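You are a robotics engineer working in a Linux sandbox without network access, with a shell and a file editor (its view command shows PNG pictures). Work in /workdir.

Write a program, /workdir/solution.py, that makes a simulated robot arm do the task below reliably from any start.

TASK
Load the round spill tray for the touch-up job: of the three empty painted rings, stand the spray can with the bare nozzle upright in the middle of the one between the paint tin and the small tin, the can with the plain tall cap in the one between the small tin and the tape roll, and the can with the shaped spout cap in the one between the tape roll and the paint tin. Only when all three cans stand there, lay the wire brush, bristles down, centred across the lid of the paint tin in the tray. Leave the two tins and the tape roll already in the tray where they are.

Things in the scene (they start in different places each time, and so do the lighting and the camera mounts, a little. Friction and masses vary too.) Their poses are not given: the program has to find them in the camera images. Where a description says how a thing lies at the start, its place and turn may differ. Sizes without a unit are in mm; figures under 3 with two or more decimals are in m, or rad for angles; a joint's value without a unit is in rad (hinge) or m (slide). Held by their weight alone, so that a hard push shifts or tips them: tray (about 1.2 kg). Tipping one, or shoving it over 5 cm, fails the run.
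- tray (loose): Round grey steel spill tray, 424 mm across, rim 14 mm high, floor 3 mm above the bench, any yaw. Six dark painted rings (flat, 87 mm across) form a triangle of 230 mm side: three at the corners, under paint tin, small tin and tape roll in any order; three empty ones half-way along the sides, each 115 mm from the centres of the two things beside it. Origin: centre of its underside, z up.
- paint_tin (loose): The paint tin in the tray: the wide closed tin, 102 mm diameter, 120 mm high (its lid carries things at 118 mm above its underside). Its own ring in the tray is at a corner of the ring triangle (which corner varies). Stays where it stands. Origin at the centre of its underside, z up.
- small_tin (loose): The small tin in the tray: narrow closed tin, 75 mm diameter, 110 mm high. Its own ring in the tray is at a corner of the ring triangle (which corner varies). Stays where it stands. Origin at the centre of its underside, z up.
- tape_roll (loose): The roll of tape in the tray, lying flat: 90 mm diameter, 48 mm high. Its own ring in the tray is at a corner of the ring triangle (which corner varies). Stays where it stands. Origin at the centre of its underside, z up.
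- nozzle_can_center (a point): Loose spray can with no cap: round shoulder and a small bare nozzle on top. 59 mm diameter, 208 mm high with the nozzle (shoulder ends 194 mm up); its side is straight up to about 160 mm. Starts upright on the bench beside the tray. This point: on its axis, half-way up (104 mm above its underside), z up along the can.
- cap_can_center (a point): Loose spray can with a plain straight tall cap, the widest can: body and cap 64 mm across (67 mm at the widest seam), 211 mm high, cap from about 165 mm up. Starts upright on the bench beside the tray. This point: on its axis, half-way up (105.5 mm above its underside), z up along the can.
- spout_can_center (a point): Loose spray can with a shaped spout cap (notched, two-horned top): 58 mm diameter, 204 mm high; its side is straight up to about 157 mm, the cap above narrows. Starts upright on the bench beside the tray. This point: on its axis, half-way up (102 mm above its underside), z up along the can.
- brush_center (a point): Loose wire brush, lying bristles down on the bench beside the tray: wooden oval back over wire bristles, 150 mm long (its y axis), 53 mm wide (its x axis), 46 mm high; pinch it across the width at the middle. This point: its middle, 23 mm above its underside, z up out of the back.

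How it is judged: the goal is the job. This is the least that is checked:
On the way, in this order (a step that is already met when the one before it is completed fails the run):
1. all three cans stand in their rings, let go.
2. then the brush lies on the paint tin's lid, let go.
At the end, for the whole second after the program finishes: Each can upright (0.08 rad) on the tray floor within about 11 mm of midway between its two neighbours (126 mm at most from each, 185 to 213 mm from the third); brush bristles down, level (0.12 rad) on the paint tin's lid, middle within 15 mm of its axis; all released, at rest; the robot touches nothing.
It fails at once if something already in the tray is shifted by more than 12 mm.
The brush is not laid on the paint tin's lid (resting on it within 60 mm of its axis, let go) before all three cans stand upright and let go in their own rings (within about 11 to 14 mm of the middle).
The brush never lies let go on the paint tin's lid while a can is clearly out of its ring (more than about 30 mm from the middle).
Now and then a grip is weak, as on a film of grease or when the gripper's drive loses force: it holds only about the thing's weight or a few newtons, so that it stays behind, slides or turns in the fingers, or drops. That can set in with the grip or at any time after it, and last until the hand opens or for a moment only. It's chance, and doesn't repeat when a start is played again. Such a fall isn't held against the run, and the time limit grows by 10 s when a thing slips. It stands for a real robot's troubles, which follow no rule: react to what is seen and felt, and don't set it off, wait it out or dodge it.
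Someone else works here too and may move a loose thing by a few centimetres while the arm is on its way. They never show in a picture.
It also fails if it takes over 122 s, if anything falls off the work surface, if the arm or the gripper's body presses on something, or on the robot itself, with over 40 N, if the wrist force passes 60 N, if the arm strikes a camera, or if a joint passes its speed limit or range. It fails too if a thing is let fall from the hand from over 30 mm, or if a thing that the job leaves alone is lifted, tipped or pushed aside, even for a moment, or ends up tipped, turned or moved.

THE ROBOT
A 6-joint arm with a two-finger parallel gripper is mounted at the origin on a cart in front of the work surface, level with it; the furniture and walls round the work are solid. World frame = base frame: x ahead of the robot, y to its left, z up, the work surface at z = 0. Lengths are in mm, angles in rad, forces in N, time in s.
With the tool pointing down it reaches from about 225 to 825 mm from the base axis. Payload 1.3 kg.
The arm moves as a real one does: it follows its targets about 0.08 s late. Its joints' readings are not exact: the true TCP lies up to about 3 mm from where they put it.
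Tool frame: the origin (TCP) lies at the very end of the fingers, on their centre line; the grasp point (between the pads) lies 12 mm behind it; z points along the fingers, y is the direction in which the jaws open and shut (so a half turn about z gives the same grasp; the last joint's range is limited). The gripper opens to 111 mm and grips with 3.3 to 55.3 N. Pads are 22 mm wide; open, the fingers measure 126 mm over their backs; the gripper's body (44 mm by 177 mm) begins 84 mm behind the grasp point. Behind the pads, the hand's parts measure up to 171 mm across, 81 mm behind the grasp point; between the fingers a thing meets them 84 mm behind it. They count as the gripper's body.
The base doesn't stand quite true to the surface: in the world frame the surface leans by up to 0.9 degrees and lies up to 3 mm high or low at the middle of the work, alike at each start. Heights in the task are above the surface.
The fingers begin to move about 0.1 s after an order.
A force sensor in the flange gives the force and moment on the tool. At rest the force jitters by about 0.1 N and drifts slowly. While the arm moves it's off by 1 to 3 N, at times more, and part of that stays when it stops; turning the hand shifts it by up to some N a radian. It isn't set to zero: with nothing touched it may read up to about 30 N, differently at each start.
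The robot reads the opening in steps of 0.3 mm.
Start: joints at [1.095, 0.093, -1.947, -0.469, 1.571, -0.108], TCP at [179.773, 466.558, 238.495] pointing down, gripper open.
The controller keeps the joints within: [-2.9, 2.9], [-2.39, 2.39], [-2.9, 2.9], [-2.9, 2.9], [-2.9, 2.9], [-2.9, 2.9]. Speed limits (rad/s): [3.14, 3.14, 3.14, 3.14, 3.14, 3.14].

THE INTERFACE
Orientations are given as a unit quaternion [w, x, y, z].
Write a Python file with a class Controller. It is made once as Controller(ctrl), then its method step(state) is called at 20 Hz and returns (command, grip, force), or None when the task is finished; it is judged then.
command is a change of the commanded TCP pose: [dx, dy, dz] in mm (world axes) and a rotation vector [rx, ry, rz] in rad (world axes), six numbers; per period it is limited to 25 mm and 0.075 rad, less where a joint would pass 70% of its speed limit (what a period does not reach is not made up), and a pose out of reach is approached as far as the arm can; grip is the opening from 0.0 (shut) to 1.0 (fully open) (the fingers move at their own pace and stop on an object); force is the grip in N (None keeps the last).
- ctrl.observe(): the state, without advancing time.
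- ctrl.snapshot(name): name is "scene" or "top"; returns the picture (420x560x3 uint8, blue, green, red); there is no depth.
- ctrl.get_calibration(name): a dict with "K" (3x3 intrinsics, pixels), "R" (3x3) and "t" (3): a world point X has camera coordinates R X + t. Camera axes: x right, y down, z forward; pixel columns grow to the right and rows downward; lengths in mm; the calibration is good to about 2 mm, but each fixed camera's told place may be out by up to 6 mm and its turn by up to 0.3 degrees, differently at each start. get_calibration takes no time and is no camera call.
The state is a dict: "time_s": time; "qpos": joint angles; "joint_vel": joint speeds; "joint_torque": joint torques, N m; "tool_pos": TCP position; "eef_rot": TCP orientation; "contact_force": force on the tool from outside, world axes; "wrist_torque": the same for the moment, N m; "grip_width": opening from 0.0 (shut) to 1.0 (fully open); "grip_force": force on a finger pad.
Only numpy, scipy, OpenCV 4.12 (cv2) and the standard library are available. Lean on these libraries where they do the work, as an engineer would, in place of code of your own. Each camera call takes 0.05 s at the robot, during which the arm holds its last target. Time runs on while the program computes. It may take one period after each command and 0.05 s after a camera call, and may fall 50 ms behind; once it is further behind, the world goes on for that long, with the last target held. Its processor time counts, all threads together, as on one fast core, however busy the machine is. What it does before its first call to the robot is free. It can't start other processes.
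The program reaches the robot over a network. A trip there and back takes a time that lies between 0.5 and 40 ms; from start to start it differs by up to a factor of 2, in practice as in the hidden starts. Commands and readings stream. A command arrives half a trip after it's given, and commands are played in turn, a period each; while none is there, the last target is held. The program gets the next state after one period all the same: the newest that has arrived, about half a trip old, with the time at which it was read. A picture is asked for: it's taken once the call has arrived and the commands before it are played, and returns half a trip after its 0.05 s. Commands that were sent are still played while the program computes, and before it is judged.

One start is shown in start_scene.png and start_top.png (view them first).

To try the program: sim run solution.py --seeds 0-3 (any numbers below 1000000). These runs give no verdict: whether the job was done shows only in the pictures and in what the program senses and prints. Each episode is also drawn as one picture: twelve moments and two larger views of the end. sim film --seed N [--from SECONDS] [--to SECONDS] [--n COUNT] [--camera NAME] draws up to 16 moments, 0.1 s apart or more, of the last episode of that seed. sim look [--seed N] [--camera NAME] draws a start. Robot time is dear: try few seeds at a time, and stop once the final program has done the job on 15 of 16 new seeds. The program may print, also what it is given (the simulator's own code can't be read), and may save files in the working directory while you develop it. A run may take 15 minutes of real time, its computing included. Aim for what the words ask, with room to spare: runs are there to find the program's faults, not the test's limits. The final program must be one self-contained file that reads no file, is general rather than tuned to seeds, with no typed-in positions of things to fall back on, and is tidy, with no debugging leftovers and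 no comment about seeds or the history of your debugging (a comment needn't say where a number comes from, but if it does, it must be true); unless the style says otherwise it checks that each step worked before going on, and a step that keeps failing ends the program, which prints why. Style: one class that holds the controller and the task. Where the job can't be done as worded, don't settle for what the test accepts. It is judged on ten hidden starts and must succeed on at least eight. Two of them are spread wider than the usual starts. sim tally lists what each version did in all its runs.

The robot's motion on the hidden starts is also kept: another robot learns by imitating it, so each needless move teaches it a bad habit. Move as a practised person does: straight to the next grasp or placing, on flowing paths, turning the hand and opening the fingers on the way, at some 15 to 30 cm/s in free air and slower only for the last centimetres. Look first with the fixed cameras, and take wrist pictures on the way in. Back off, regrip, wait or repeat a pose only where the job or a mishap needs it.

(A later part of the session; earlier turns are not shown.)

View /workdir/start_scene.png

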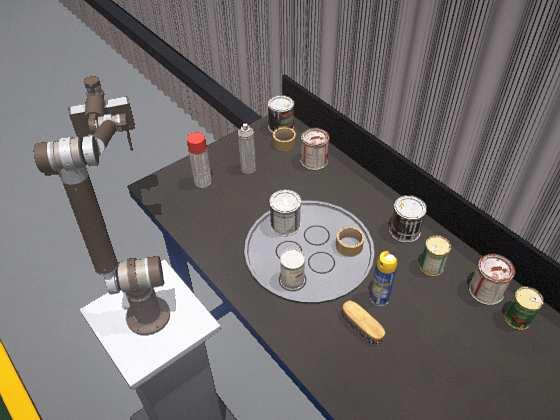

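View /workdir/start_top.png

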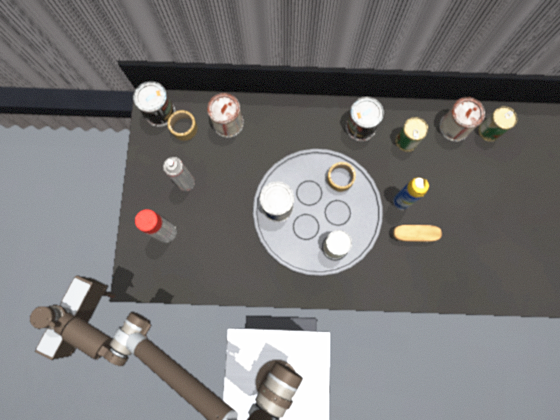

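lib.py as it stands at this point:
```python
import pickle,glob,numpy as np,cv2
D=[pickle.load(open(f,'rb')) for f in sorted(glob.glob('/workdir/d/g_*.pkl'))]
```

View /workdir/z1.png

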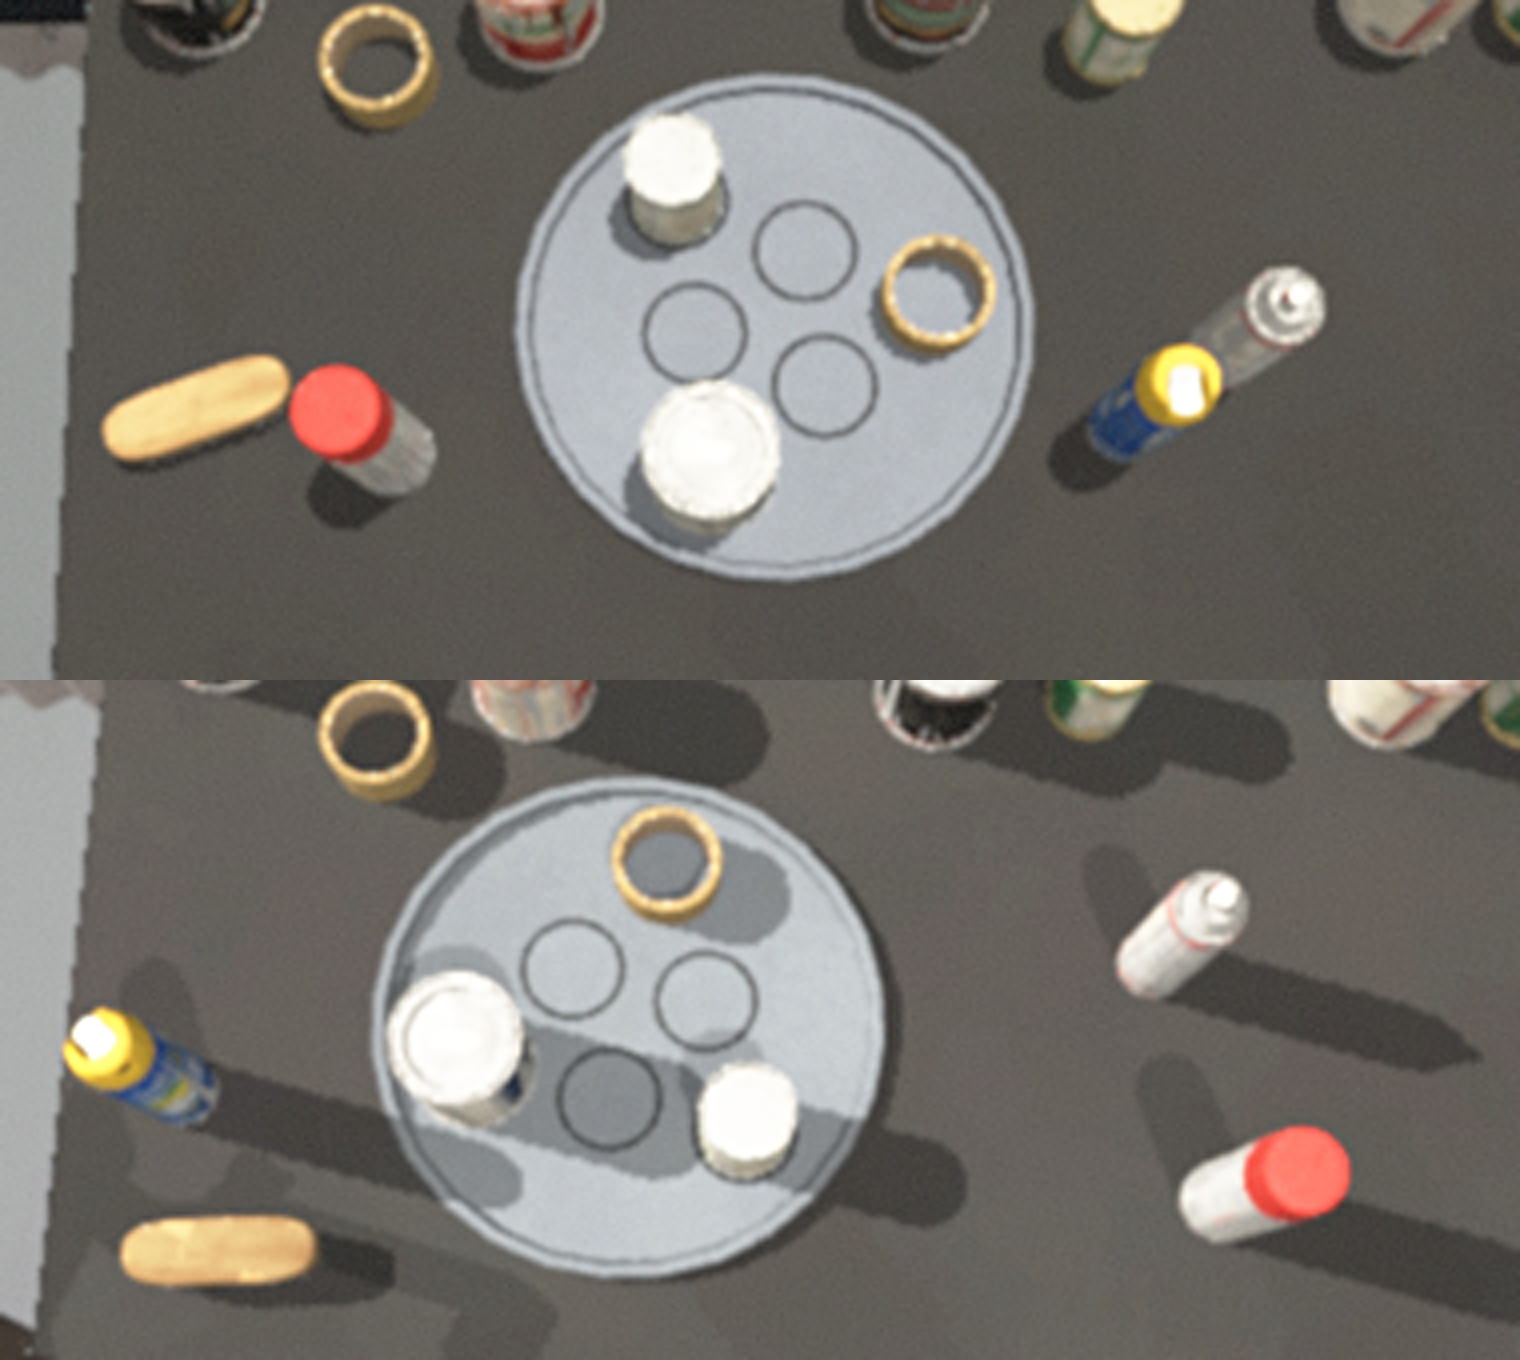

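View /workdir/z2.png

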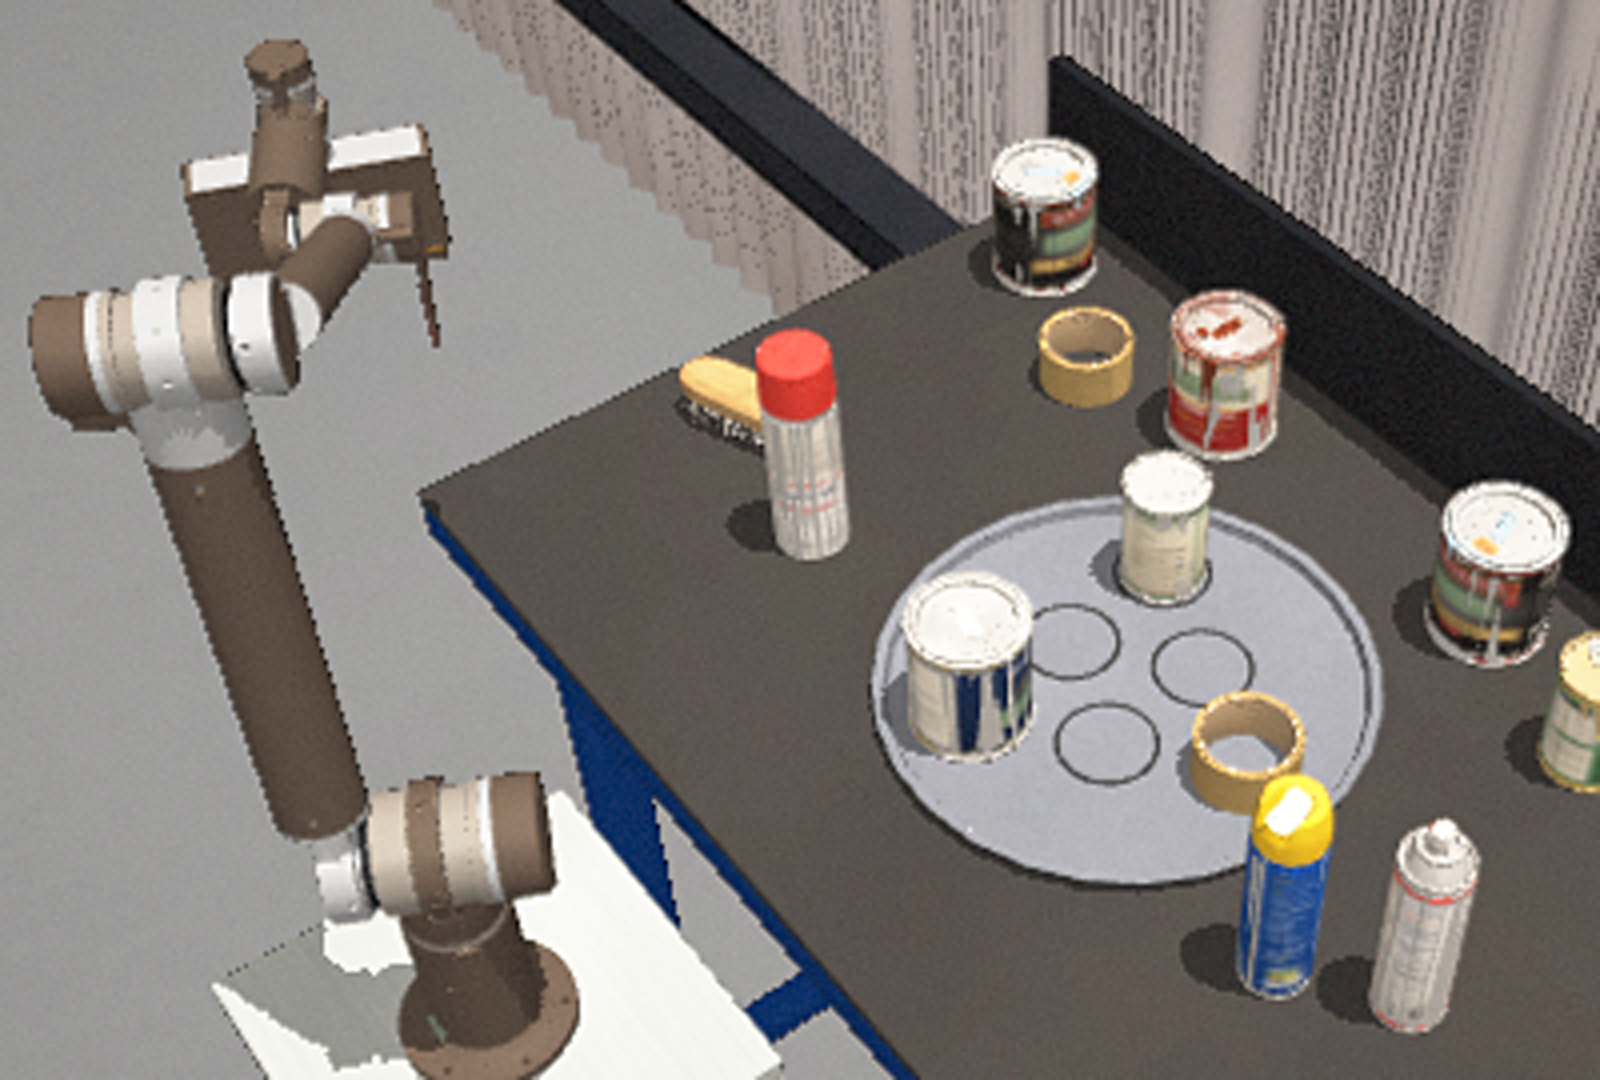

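```bash
cd /workdir; cat >> lib.py <<'E'
def back(cal,u,v,z):
    C=-cal['R'].T@cal['t']; r=cal['R'].T@np.linalg.solve(cal['K'],[u,v,1.]); return C+r*(z-C[2])/r[2]
def proj(cal,X):
    p=(np.asarray(X)@cal['R'].T+cal['t'])@cal['K'].T; return p[...,:2]/p[...,2:]
E
python3 -c "
from lib import *
c=D[0]['top_cal'];print(c['t'])
for p in [(293,191,0),(150,212,46),(184,213,211),(395,206,200),(421,186,200),(112,302,0),(120,90,0),(550,295,0),(194,126,48),(335,95,120),(160,270,0),(290,275,0),(450,250,0),(390,160,0),(160,165,0),(470,170,0)]: print(p,back(c,*p).round())
"
```

```text
[  -2.50129852  488.58941443 1300.698343  ]
(293, 191, 0) [566. -32.   0.]
(150, 212, 46) [496. 419.  46.]
(184, 213, 211) [460. 274. 211.]
(395, 206, 200) [ 471. -311.  200.]
(421, 186, 200) [ 527. -389.  200.]
(112, 302, 0) [220. 541.   0.]
(120, 90, 0) [933. 554.   0.]
(550, 295, 0) [ 215. -836.    0.]
(194, 126, 48) [778. 287.  48.]
(335, 95, 120) [ 845. -168.  120.]
(160, 270, 0) [317. 395.   0.]
(290, 275, 0) [293. -17.   0.]
(450, 250, 0) [ 363. -533.    0.]
(390, 160, 0) [ 667. -359.    0.]
(160, 165, 0) [663. 407.   0.]
(470, 170, 0) [ 628. -623.    0.]
```

```bash
cd /workdir; cat > probe.py <<'E'
import numpy as np, cv2, pickle, time
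from scipy.spatial.transform import Rotation as Ro
def down(y): return Ro.from_euler('z',y)*Ro.from_euler('x',np.pi)
class Controller:
    def __init__(s, ctrl):
        s.c=ctrl; s.st=ctrl.observe(); s.log=[]; s.pics=[]; s.g=1.0
        s.p=np.array([179.773, 466.558, 238.495]); s.yaw=1.203
        s.gen=s.main()
    def step(s,st):
        s.st=st
        r=next(s.gen,None)
        s.log.append((st,s.p.copy(),s.yaw,s.g))
        if r is None: pickle.dump((s.log,s.pics,{n:s.c.get_calibration(n) for n in('top','scene')}),open('d/probe.pkl','wb'))
        return r
    def cmd(s,p,y):
        d=np.r_[p-s.p,0,0,y-s.yaw]; s.p=np.array(p,float); s.yaw=y
        return d,s.g,20
    def move(s,p,y=None,v=250):
        y=s.yaw if y is None else y
        p0,y0=s.p.copy(),s.yaw; p=np.array(p,float)
        n=int(max(np.linalg.norm(p-p0)/v,abs(y-y0)/0.9,.3)*20)+1
        for i in range(1,n+1):
            u=i/n;u=u*u*(3-2*u); yield s.cmd(p0+(p-p0)*u,y0+(y-y0)*u)
    def wait(s,n):
        for i in range(n): yield s.cmd(s.p,s.yaw)
    def pic(s):
        yield from s.wait(8)
        a=s.c.snapshot('top');b=s.c.snapshot('scene'); s.pics.append((s.c.observe(),a,b))
        print(np.round(s.st['tool_pos']-s.p,1),s.st['qpos'].round(2),s.st['contact_force'].round(1))
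    def main(s):
        yield from s.pic()
        s.g=0.
        yield from s.move([250,440,280])
        for (x,y,yaw) in [(320,400,1.2),(650,420,0),(290,-17,0),(340,-500,-1.0),(670,-370,0)]:
            yield from s.move([x,y,280],yaw)
            yield from s.pic()
            yield from s.move([x,y,18])
            yield from s.pic()
            f0=s.st['contact_force'][2]
            while s.st['contact_force'][2]-f0<4 and s.p[2]>-15: yield s.cmd(s.p-[0,0,.5],s.yaw)
            print('touch',s.st['tool_pos'],s.p)
            yield from s.move([x,y,280])
        s.g=.6
        for p,yaw in [((560,-30,260),0.8),((560,-30,260),-0.8),((500,150,260),-1.57)]:
            yield from s.move(p,yaw); yield from s.pic()
E
sim run probe.py --seeds 1
```

```text
seed 1: stopped at 34.24 s: the arm or the gripper's body pressed on something with over 40 N (arm forearm on spout_can_c1) (34.24 s)
  peaks (forces smoothed over 0.04 s; joint_speed as a share of its limit): {'wrist_N': 8.77, 'joint_speed': 0.7}
  printed:
    [  0.8  -6.  -11.3] [ 1.09  0.1  -1.96 -0.46  1.56 -0.11] [ 0.8 -4.7 -3.9]
    [-0.9 -1.2 -0.8] [ 0.79  0.08 -1.83 -0.33  1.57 -0.41] [ 0.5 -4.3 -3. ]
    [1.  0.3 0.3] [ 0.79  0.57 -2.17 -1.17  1.57 -0.41] [ 0.9 -4.4 -2.6]
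    touch [319.94176872 400.19164257  -5.57601076] [320. 400.  -7.]
    [-0.4  0.2  0.2] [ 0.5   0.74 -0.85 -0.02  1.57  0.51] [-6.1 -4.9 -2.7]
    [0.7 0.2 0.7] [ 0.5   0.97 -1.22 -0.62  1.57  0.5 ] [-5.4 -4.8 -2.1]
    touch [650.59140118 420.12964701  -3.83103174] [650. 420.  -6.]
    [-0.1 -0.   1.2] [-0.24 -0.53 -2.27 -0.17  1.57 -0.24] [-6.  -4.6 -2.5]
    [ 0.6 -0.1  7. ] [-0.24  0.4  -2.84 -1.66  1.57 -0.24] [-5.6 -4.8 -2.4]
    touch [291.89515263 -17.67034509  -4.28041959] [290. -17. -13.]
    [ 0.7 -0.4 -9.6] [-1.06  0.31 -1.58 -0.31  1.57 -0.06] [-8.3  0.1 -2.5]
    [ 1.4 -1.1 -9. ] [-1.06  0.71 -1.88 -1.01  1.57 -0.06] [-8.4 -0.4 -2.8]
    touch [ 341.47269078 -500.52781696   -2.74580183] [ 340.  -500.     5.5]
    [ 0.3 -1.4 -8.9] [-0.57  0.72 -0.92 -0.06  1.57 -0.57] [-5.6 -4.2 -2.6]
    [ 0.7 -2.8 -8.7] [-0.58  0.97 -1.25 -0.65  1.57 -0.57] [-5.8 -5.  -2.1]
seed 1 drawn, picture: /workdir/pics/film_27_1.png
1 run
```

View /workdir/pics/film_27_1.png

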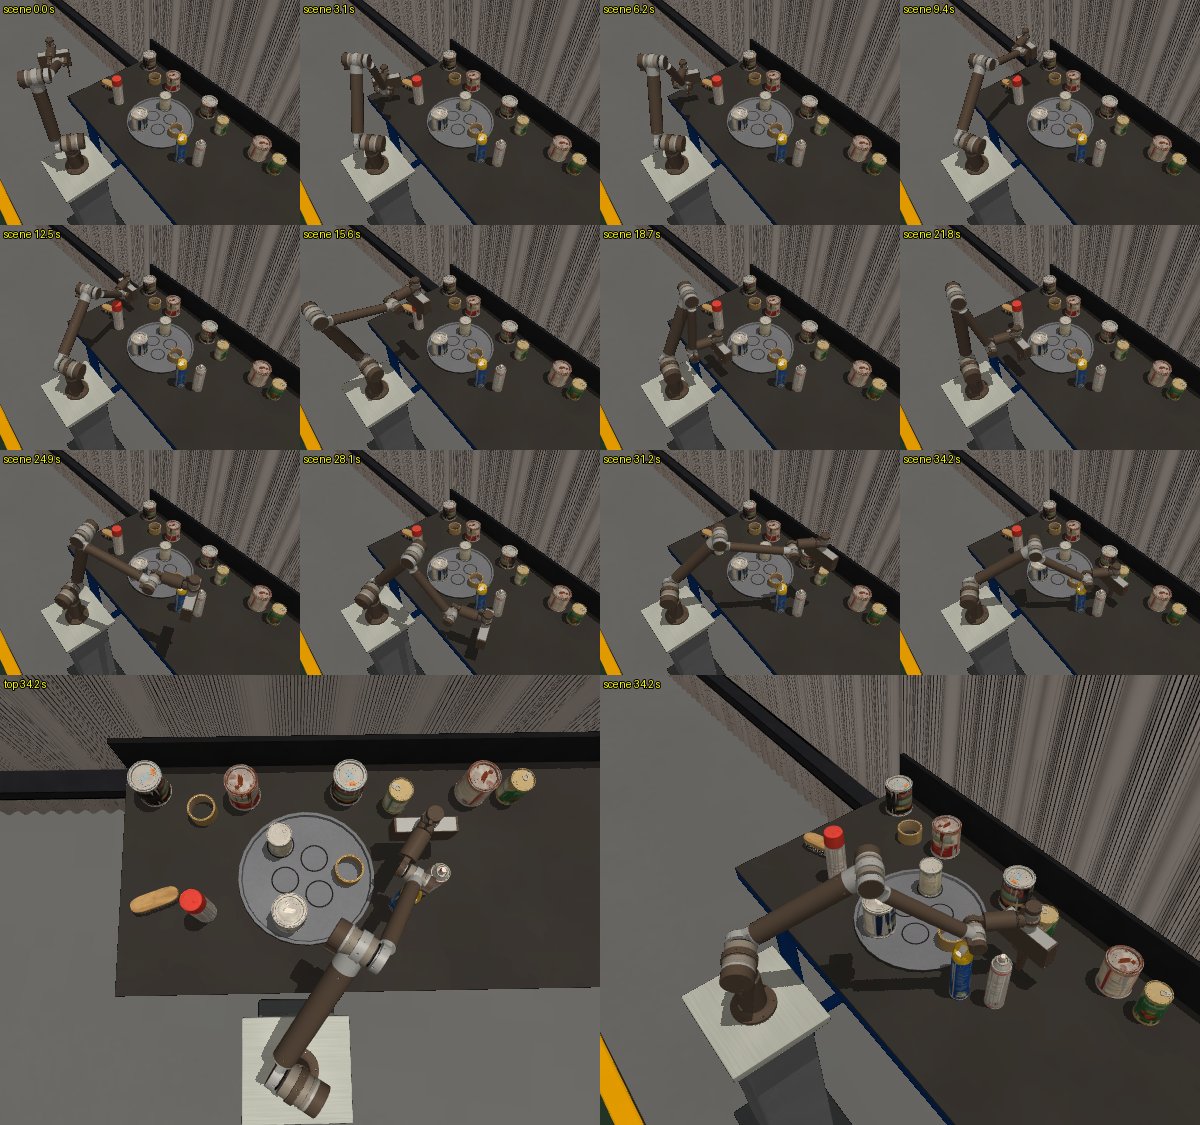

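```bash
cd /workdir; python3 - <<'E'
s=open('probe.py').read()
s=s[:s.index('    def main(s):')]+'''    def main(s):
        yield from s.pic()
        yield from s.wait(20)
        yield from s.pic()
        s.g=.6
        for p,yaw,g in [((460,280,260),0.3,1),((560,-30,260),1.3,.6),((560,-30,260),-0.2,0.3),((470,-310,260),-1.2,1),((350,-500,130),-0.3,.6),((350,-500,260),-0.3,.6),((700,-100,260),0.6,.6),((400,100,300),-.8,.6)]:
            s.g=g
            yield from s.move(p,yaw); yield from s.pic()
        # tilted poses for kinematics
        for k in range(10): yield np.array([0,0,0,.04,-.03,0]),1,20
        for k in range(10): yield np.array([0,0,0,-.07,0,0]),1,20
        yield from s.pic()
'''
open('probe.py','w').write(s)
E
sim run probe.py --seeds 1; python3 -c "
from lib import *
log,pics,cal=pickle.load(open('d/probe.pkl','rb'))
rows=[]
for st,a,b in pics[1:]:
  r=[]
  for n,im in(('top',a),('scene',b)):
    u,v=proj(cal[n],st['tool_pos']+[0,0,130]).astype(int)
    im=cv2.copyMakeBorder(im,60,60,60,60,0)
    r.append(cv2.resize(im[v:v+120,u:u+120],None,fx=3.4,fy=3.4,interpolation=cv2.INTER_CUBIC))
  rows.append(np.hstack(r))
cv2.imwrite('z1.png',np.vstack([np.hstack(rows[i:i+2]) for i in range(0,10,2)]))
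for st,p,y,g in log[:75]: print(round(st['time_s'],3),st['tool_pos'].round(1),p.round(1),round(st['grip_width'],3),g,st['contact_force'].round(1))
"
```

View /workdir/z1.png

```text
seed 1: ran (19.77 s)
  peaks (forces smoothed over 0.04 s; joint_speed as a share of its limit): {'wrist_N': 5.08, 'joint_speed': 0.59}
  printed:
    [  0.8  -6.  -11.3] [ 1.09  0.1  -1.96 -0.46  1.56 -0.11] [ 0.8 -4.7 -3.9]
    [  1.   -5.4 -10.3] [ 1.09  0.1  -1.95 -0.46  1.57 -0.11] [ 0.7 -4.4 -2.2]
    [ 0.1 -1.1 -0.4] [ 0.45  0.16 -1.8  -0.39  1.57  0.15] [-4.1 -5.1 -3.6]
    [ 0.   0.8 -0. ] [-0.15  0.21 -1.73 -0.38  1.57 -1.45] [ 0.7 -3.9 -2.4]
    [-0. -0.  0.] [-0.15  0.21 -1.73 -0.38  1.57  0.05] [-6.5 -3.7 -2.5]
    [-0.3 -0.3  0. ] [-0.68  0.22 -1.73 -0.37  1.57  0.52] [-8.3  1.4 -2.5]
    [ 2.7  1.7 -0.2] [-1.04  0.48 -1.78 -0.69  1.57 -0.75] [-6.8 -3.3 -2.7]
    [-0.  -0.  -1.9] [-1.05  0.33 -1.58 -0.34  1.57 -0.75] [-6.7 -3.8 -2.7]
    [-0.2  0.3  0.2] [-0.22  0.56 -1.23 -0.21  1.57 -0.82] [-2.4 -5.2 -2.5]
    [ 0.7 -0.2  0.3] [ 0.11 -0.18 -2.01 -0.26  1.57  0.92] [-8.3 -1.1 -2.7]
    [-0.8 -2.2 -0.4] [ 0.3  -0.24 -2.21 -0.61  1.22  0.96] [-9.2 -1.  -3.6]
seed 1 drawn, picture: /workdir/pics/film_28_1.png
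1 run
0.0 [180.8 461.4 228.5] [179.8 466.6 238.5] 1.0 1.0 [ 0.5 -4.6 -1.9]
0.05 [180.8 461.5 228.7] [179.8 466.6 238.5] 1.0 1.0 [ 0.6 -4.5 -1.7]
0.1 [180.3 460.4 226.8] [179.8 466.6 238.5] 1.0 1.0 [ 0.4 -4.8 -4.2]
0.15 [180.9 461.4 228.7] [179.8 466.6 238.5] 1.0 1.0 [ 0.3 -3.7 -1.5]
0.2 [180.8 461.3 228.4] [179.8 466.6 238.5] 1.0 1.0 [ 0.7 -4.4 -2. ]
0.25 [180.4 460.5 227. ] [179.8 466.6 238.5] 1.0 1.0 [ 0.1 -4.7 -4.6]
0.3 [181.  461.5 228.8] [179.8 466.6 238.5] 1.0 1.0 [ 0.8 -3.8 -1.2]
0.35 [180.7 461.1 228.1] [179.8 466.6 238.5] 1.0 1.0 [ 0.6 -4.  -2. ]
0.4 [180.6 460.6 227.2] [179.8 466.6 238.5] 1.0 1.0 [ 0.8 -4.7 -3.9]
0.55 [180.7 460.7 227.4] [179.8 466.6 238.5] 1.0 1.0 [ 0.6 -4.6 -3. ]
0.6 [180.9 461.5 228.8] [179.8 466.6 238.5] 1.0 1.0 [ 0.8 -4.4 -1.5]
0.65 [180.6 460.9 227.7] [179.8 466.6 238.5] 1.0 1.0 [ 0.7 -4.1 -3.4]
0.7 [180.7 460.8 227.7] [179.8 466.6 238.5] 1.0 1.0 [ 0.6 -4.5 -3.9]
0.75 [180.9 461.5 228.7] [179.8 466.6 238.5] 1.0 1.0 [ 0.1 -3.7 -2. ]
0.8 [180.6 460.8 227.6] [179.8 466.6 238.5] 1.0 1.0 [ 0.3 -4.6 -3.2]
0.85 [180.7 461.  227.9] [179.8 466.6 238.5] 1.0 1.0 [ 0.2 -4.6 -2.6]
0.9 [180.9 461.4 228.6] [179.8 466.6 238.5] 1.0 1.0 [ 0.4 -3.8 -1.6]
0.95 [180.6 460.8 227.5] [179.8 466.6 238.5] 1.0 1.0 [ 0.2 -4.  -3.3]
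1.0 [180.7 461.1 228. ] [179.8 466.6 238.5] 1.0 1.0 [ 0.2 -4.3 -1.9]
1.05 [180.9 461.3 228.5] [179.8 466.6 238.5] 1.0 1.0 [ 0.4 -4.7 -1.5]
1.1 [180.6 460.8 227.5] [179.8 466.6 238.5] 1.0 1.0 [ 0.3 -4.8 -3.3]
1.15 [180.8 461.1 228.2] [179.8 466.6 238.5] 1.0 1.0 [ 0.5 -4.4 -2.8]
1.2 [180.8 461.2 228.3] [179.8 466.6 238.5] 1.0 1.0 [ 0.7 -4.1 -1.9]
1.25 [180.6 460.8 227.6] [179.8 466.6 238.5] 1.0 1.0 [ 0.7 -4.5 -2.9]
1.3 [180.8 461.2 228.2] [179.8 466.6 238.5] 1.0 1.0 [ 0.5 -4.3 -1.4]
1.35 [180.8 461.1 228.2] [179.8 466.6 238.5] 1.0 1.0 [ 0.5 -4.5 -1.8]
1.4 [180.7 460.8 227.7] [179.8 466.6 238.5] 1.0 1.0 [ 0.5 -4.6 -2.4]
1.45 [180.8 461.2 228.3] [179.8 466.6 238.5] 1.0 1.0 [ 0.8 -4.1 -2.2]
1.5 [180.8 461.1 228.1] [179.8 466.6 238.5] 1.0 1.0 [ 0.4 -4.6 -2.4]
1.55 [180.7 460.9 227.7] [179.8 466.6 238.5] 1.0 1.0 [ 0.8 -4.3 -2.7]
1.6 [180.8 461.2 228.3] [179.8 466.6 238.5] 1.0 1.0 [ 0.5 -4.1 -2.5]
1.65 [180.7 461.  228. ] [179.8 466.6 238.5] 1.0 1.0 [ 0.5 -4.  -2.6]
1.7 [180.7 460.9 227.8] [179.8 466.6 238.5] 1.0 1.0 [ 0.6 -4.6 -3. ]
1.75 [180.8 461.2 228.3] [179.8 466.6 238.5] 1.0 1.0 [ 0.5 -4.4 -2.1]
1.8 [180.7 461.  227.9] [179.8 466.6 238.5] 1.0 1.0 [ 0.2 -4.3 -2.5]
1.85 [180.7 461.  227.9] [179.8 466.6 238.5] 1.0 1.0 [ 0.3 -4.2 -2.4]
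1.9 [180.8 461.2 228.2] [180.9 465.8 238.6] 1.0 1 [ 0.7 -4.4 -2.2]
2.058 [180.8 461.1 228.1] [184.2 463.6 238.8] 1.0 1 [ 0.4 -4.3 -2.3]
2.108 [180.7 461.  227.9] [189.4 460.2 239.2] 1.0 1 [ 0.4 -4.1 -3.1]
2.158 [180.8 461.  228.3] [196.4 455.5 239.8] 1.0 1 [ 0.4 -4.  -3.6]
2.208 [180.9 461.  230.1] [205.  449.7 240.4] 1.0 1 [ 0.4 -3.5 -3.6]
2.258 [186.6 459.1 233.4] [215.1 443.  241.2] 1.0 1 [ 0.9 -2.7 -2.5]
2.308 [197.1 453.9 236. ] [226.5 435.4 242.1] 1.0 1 [ 1.1 -4.3 -1.5]
2.358 [207.1 447.8 237. ] [239.  427.1 243. ] 1.0 1 [-0.1 -4.5 -2.2]
2.408 [216.9 441.7 238.2] [252.4 418.2 244.1] 1.0 1 [-0.6 -4.6 -2.3]
2.458 [228.8 434.1 239.4] [266.6 408.7 245.2] 1.0 1 [-1.  -4.9 -2.9]
2.508 [242.5 425.2 240.4] [281.4 398.9 246.3] 1.0 1 [-0.9 -3.6 -2.2]
2.558 [256.2 416.3 241.4] [296.6 388.8 247.5] 1.0 1 [-0.8 -3.7 -3.6]
2.608 [269.8 406.8 241.9] [312.1 378.5 248.7] 1.0 1 [-1.6 -4.2 -1. ]
2.658 [284.1 395.8 241.4] [327.7 368.1 249.8] 1.0 1 [-1.  -5.  -1.3]
2.708 [298.4 384.2 240.9] [343.1 357.8 251. ] 1.0 1 [-1.3 -6.5 -3.1]
2.758 [313.7 373.3 243. ] [358.4 347.7 252.2] 1.0 1 [-2.8 -6.  -1.2]
2.808 [330.1 363.2 246.4] [373.2 337.8 253.3] 1.0 1 [-2.2 -5.8 -0.6]
2.858 [346.  352.6 248.4] [387.3 328.4 254.4] 1.0 1 [-1.4 -4.9 -3.3]
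2.908 [361.2 342.  249.4] [400.8 319.4 255.5] 1.0 1 [-2.8 -6.  -2.9]
2.958 [376.1 331.8 250.5] [413.3 311.1 256.4] 1.0 1 [-4.1 -6.  -2.6]
3.008 [390.8 321.6 251.7] [424.6 303.5 257.3] 1.0 1 [-4.2 -4.9 -2.4]
3.058 [405.1 311.2 252.7] [434.7 296.8 258.1] 1.0 1 [-3.4 -6.7 -3.1]
3.108 [417.1 303.1 253.6] [443.4 291.1 258.7] 1.0 1 [-2.4 -6.6 -3.1]
3.158 [427.1 296.6 254.4] [450.4 286.4 259.3] 1.0 1 [-2.9 -6.2 -2.7]
3.208 [436.9 289.6 255.1] [455.6 282.9 259.7] 1.0 1 [-1.9 -6.4 -4.2]
3.258 [444.7 284.3 255.6] [458.9 280.7 259.9] 1.0 1 [-2.9 -5.4 -3. ]
3.308 [450.8 280.7 256.2] [460. 280. 260.] 1.0 1 [-4.3 -4.8 -3.1]
3.358 [455.6 278.2 257.1] [460. 280. 260.] 1.0 1 [-4.4 -5.5 -2.8]
3.408 [458.2 277.5 258. ] [460. 280. 260.] 1.0 1 [-3.4 -5.9 -2.1]
3.458 [459.  277.9 258.5] [460. 280. 260.] 1.0 1 [-4.2 -5.6 -2.1]
3.508 [459.1 278.5 258.8] [460. 280. 260.] 1.0 1 [-4.4 -4.8 -3. ]
3.558 [459.4 278.7 259.1] [460. 280. 260.] 1.0 1 [-3.8 -5.1 -3.2]
3.608 [459.7 278.6 259.3] [460. 280. 260.] 1.0 1 [-3.9 -4.9 -3.2]
3.658 [459.9 278.7 259.5] [460. 280. 260.] 1.0 1 [-4.2 -5.2 -3.3]
3.708 [460.  278.9 259.6] [460. 280. 260.] 1.0 1 [-4.  -5.  -3.5]
3.758 [460.1 278.9 259.6] [460.4 278.8 260. ] 1.0 0.6 [-4.1 -5.1 -3.6]
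3.908 [460.2 279.1 259.8] [461.6 275.1 260. ] 1.0 0.6 [-4.4 -4.9 -3. ]
3.958 [460.2 279.1 259.8] [463.4 269.4 260. ] 1.0 0.6 [-4.8 -4.8 -3.4]
4.008 [460.3 279.  259.8] [465.9 261.6 260. ] 0.968 0.6 [-4.9 -4.7 -3.5]
```

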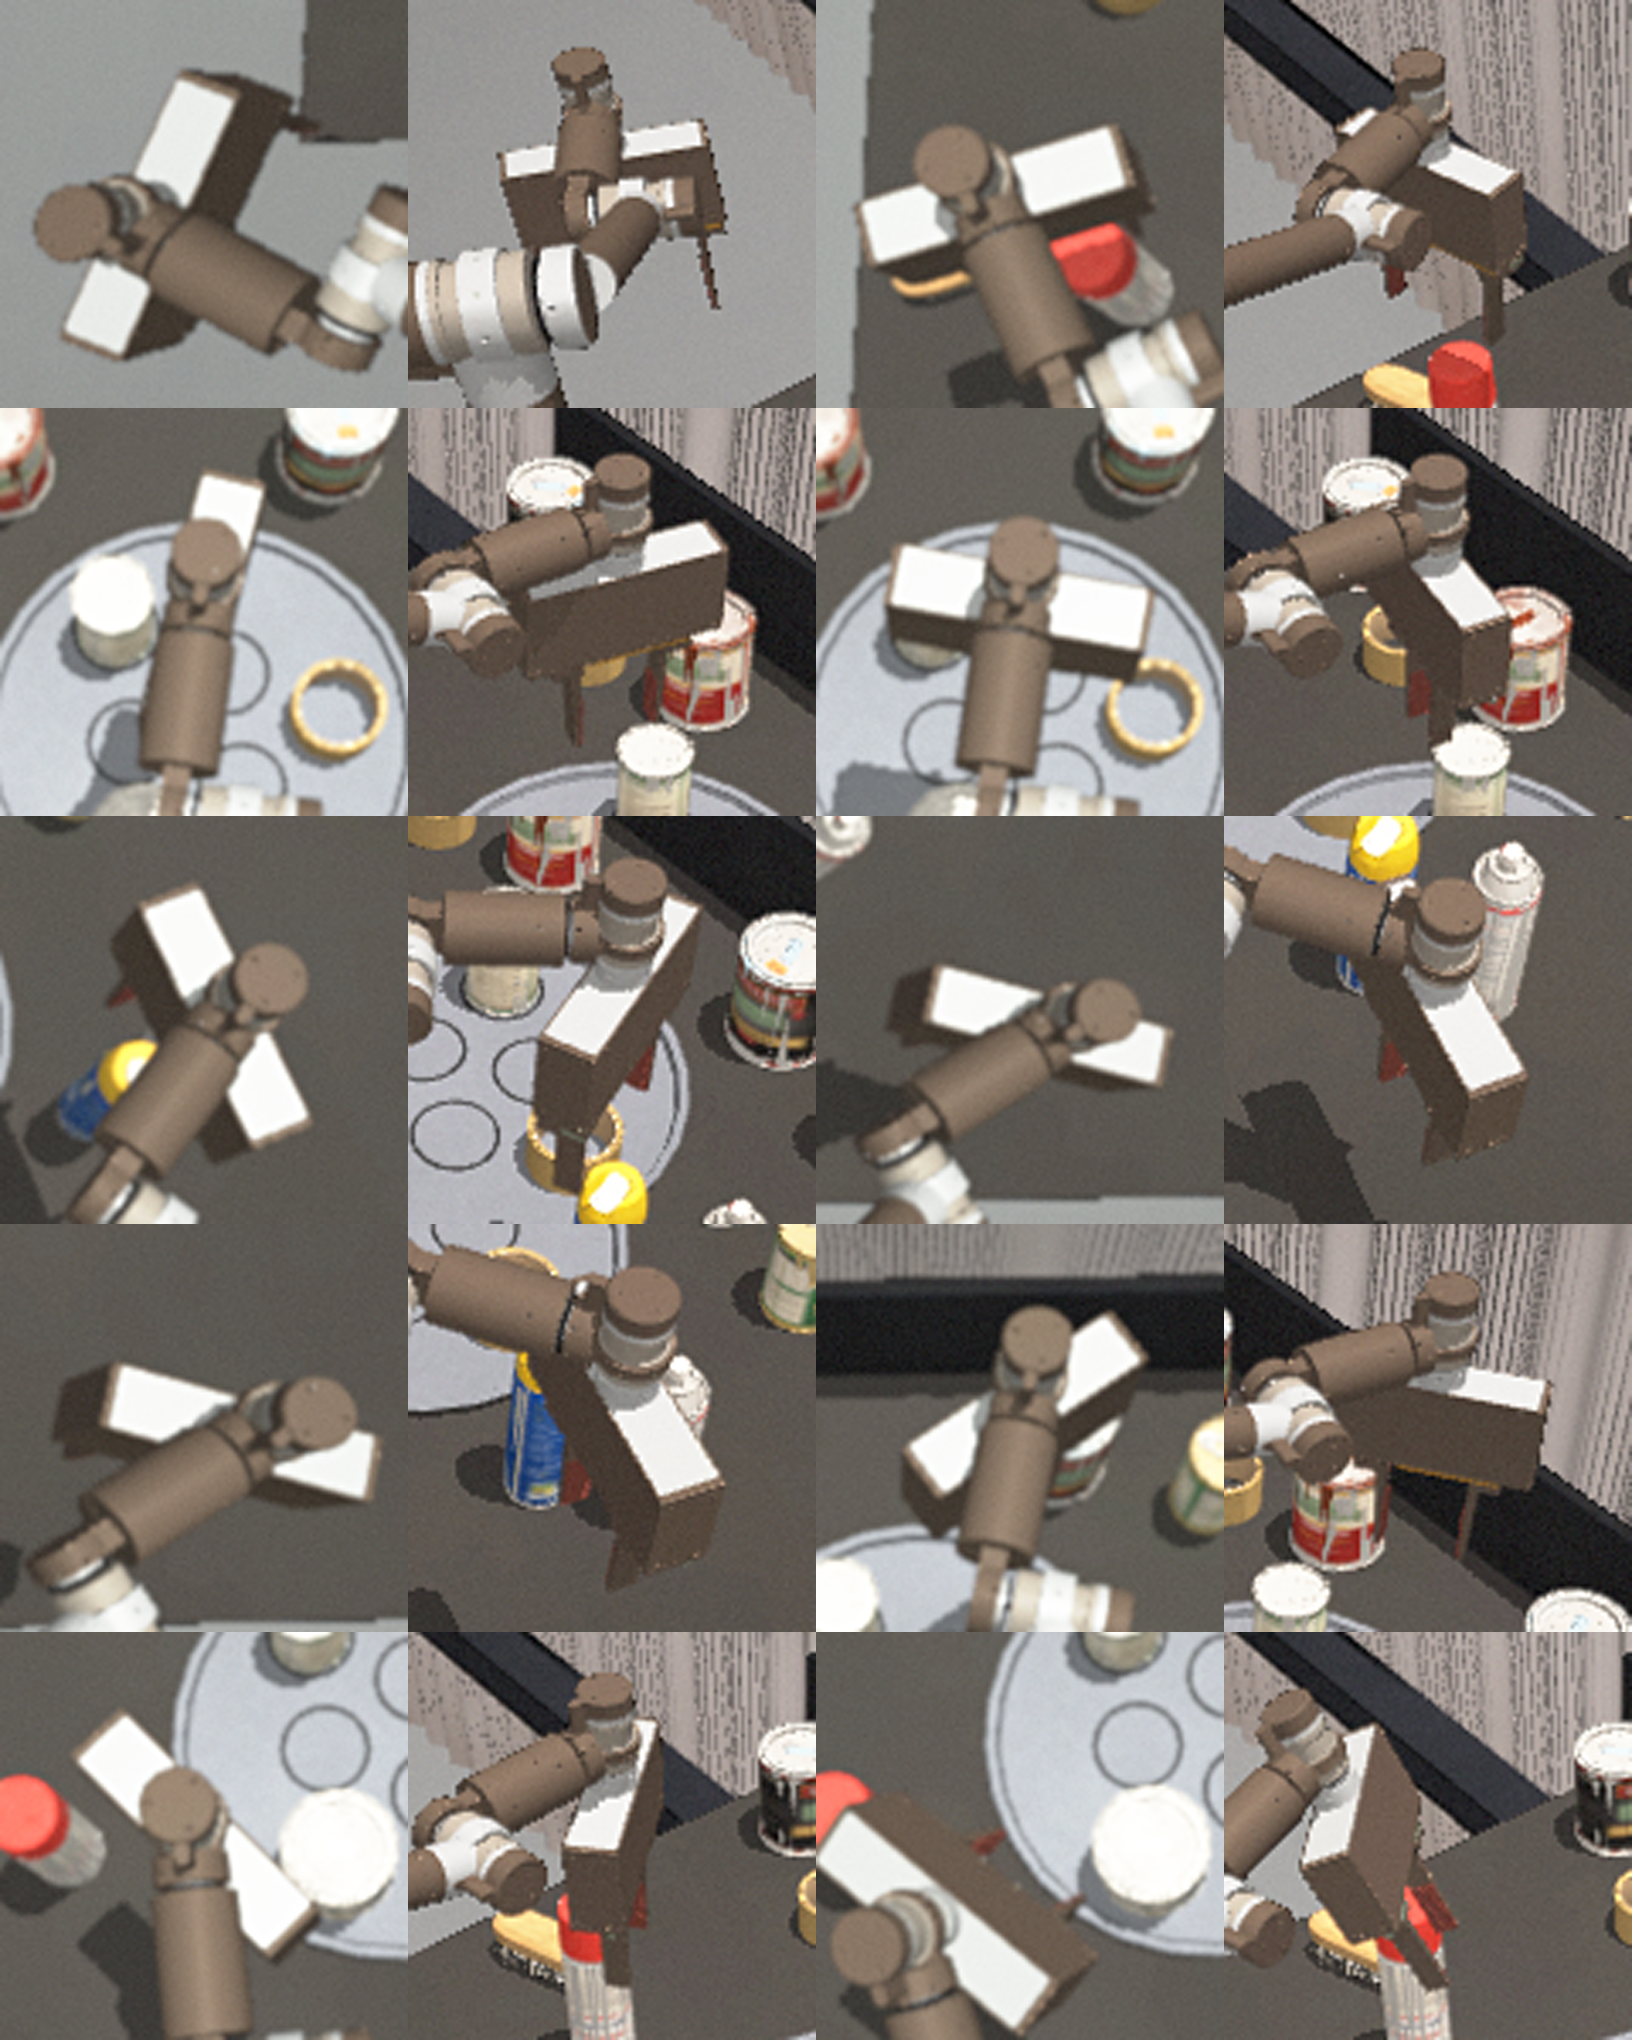

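```bash
cd /workdir; cat > fk.py <<'E'
from lib import *
from scipy.spatial.transform import Rotation as Ro
from scipy.optimize import least_squares
log,pics,cal=pickle.load(open('d/probe.pkl','rb'))
Q=np.array([l[0]['qpos'] for l in log]);P=np.array([l[0]['tool_pos'] for l in log]);R=Ro.from_quat([l[0]['eef_rot'] for l in log],scalar_first=True)
Z=R.as_matrix()[:,:,2]
def fk(x):
    d1,a1,L2,L3,L4,off,Lt,o2,o3,o4=x
    a=Q[:,1];b=a-Q[:,2];c=b+Q[:,3]
    r=a1+L2*np.sin(a)+L3*np.sin(b)+L4*np.sin(c)+o2*np.cos(a)+o3*np.cos(b)+o4*np.cos(c)
    z=d1+L2*np.cos(a)+L3*np.cos(b)+L4*np.cos(c)-o2*np.sin(a)-o3*np.sin(b)-o4*np.sin(c)
    q=Q[:,0]
    return np.c_[r*np.cos(q)-off*np.sin(q),r*np.sin(q)+off*np.cos(q),z]+Lt*Z
r=least_squares(lambda x:(fk(x)-P).ravel(),[150,0,400,300,150,0,200,0,0,0])
print(r.x.round(2),np.abs(r.fun).max())
for s in (0,150,-1):
  q=Q[s]
  for s5 in(1,-1):
   M=Ro.from_euler('z',q[0])*Ro.from_euler('y',q[1]-q[2]+q[3])*Ro.from_euler('z',s5*(q[4]-np.pi/2))*Ro.from_euler('y',np.pi/2)*Ro.from_euler('z',q[5])
   print(s,s5,(M.inv()*R[s]).as_rotvec().round(3))
E
python3 fk.py
```

```text
[206.05  -0.   410.59 337.32 158.19  53.7  223.85  -0.    -0.    -0.  ] 1.3778844731859863e-10
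0 1 [ 0.    -0.     3.142]
0 -1 [ 2.000e-03 -1.800e-02  3.142e+00]
150 1 [ 0.    -0.     3.142]
150 -1 [0.000e+00 2.000e-03 3.142e+00]
-1 1 [ 0.    -0.     3.142]
-1 -1 [-0.884 -0.619  2.95 ]
```

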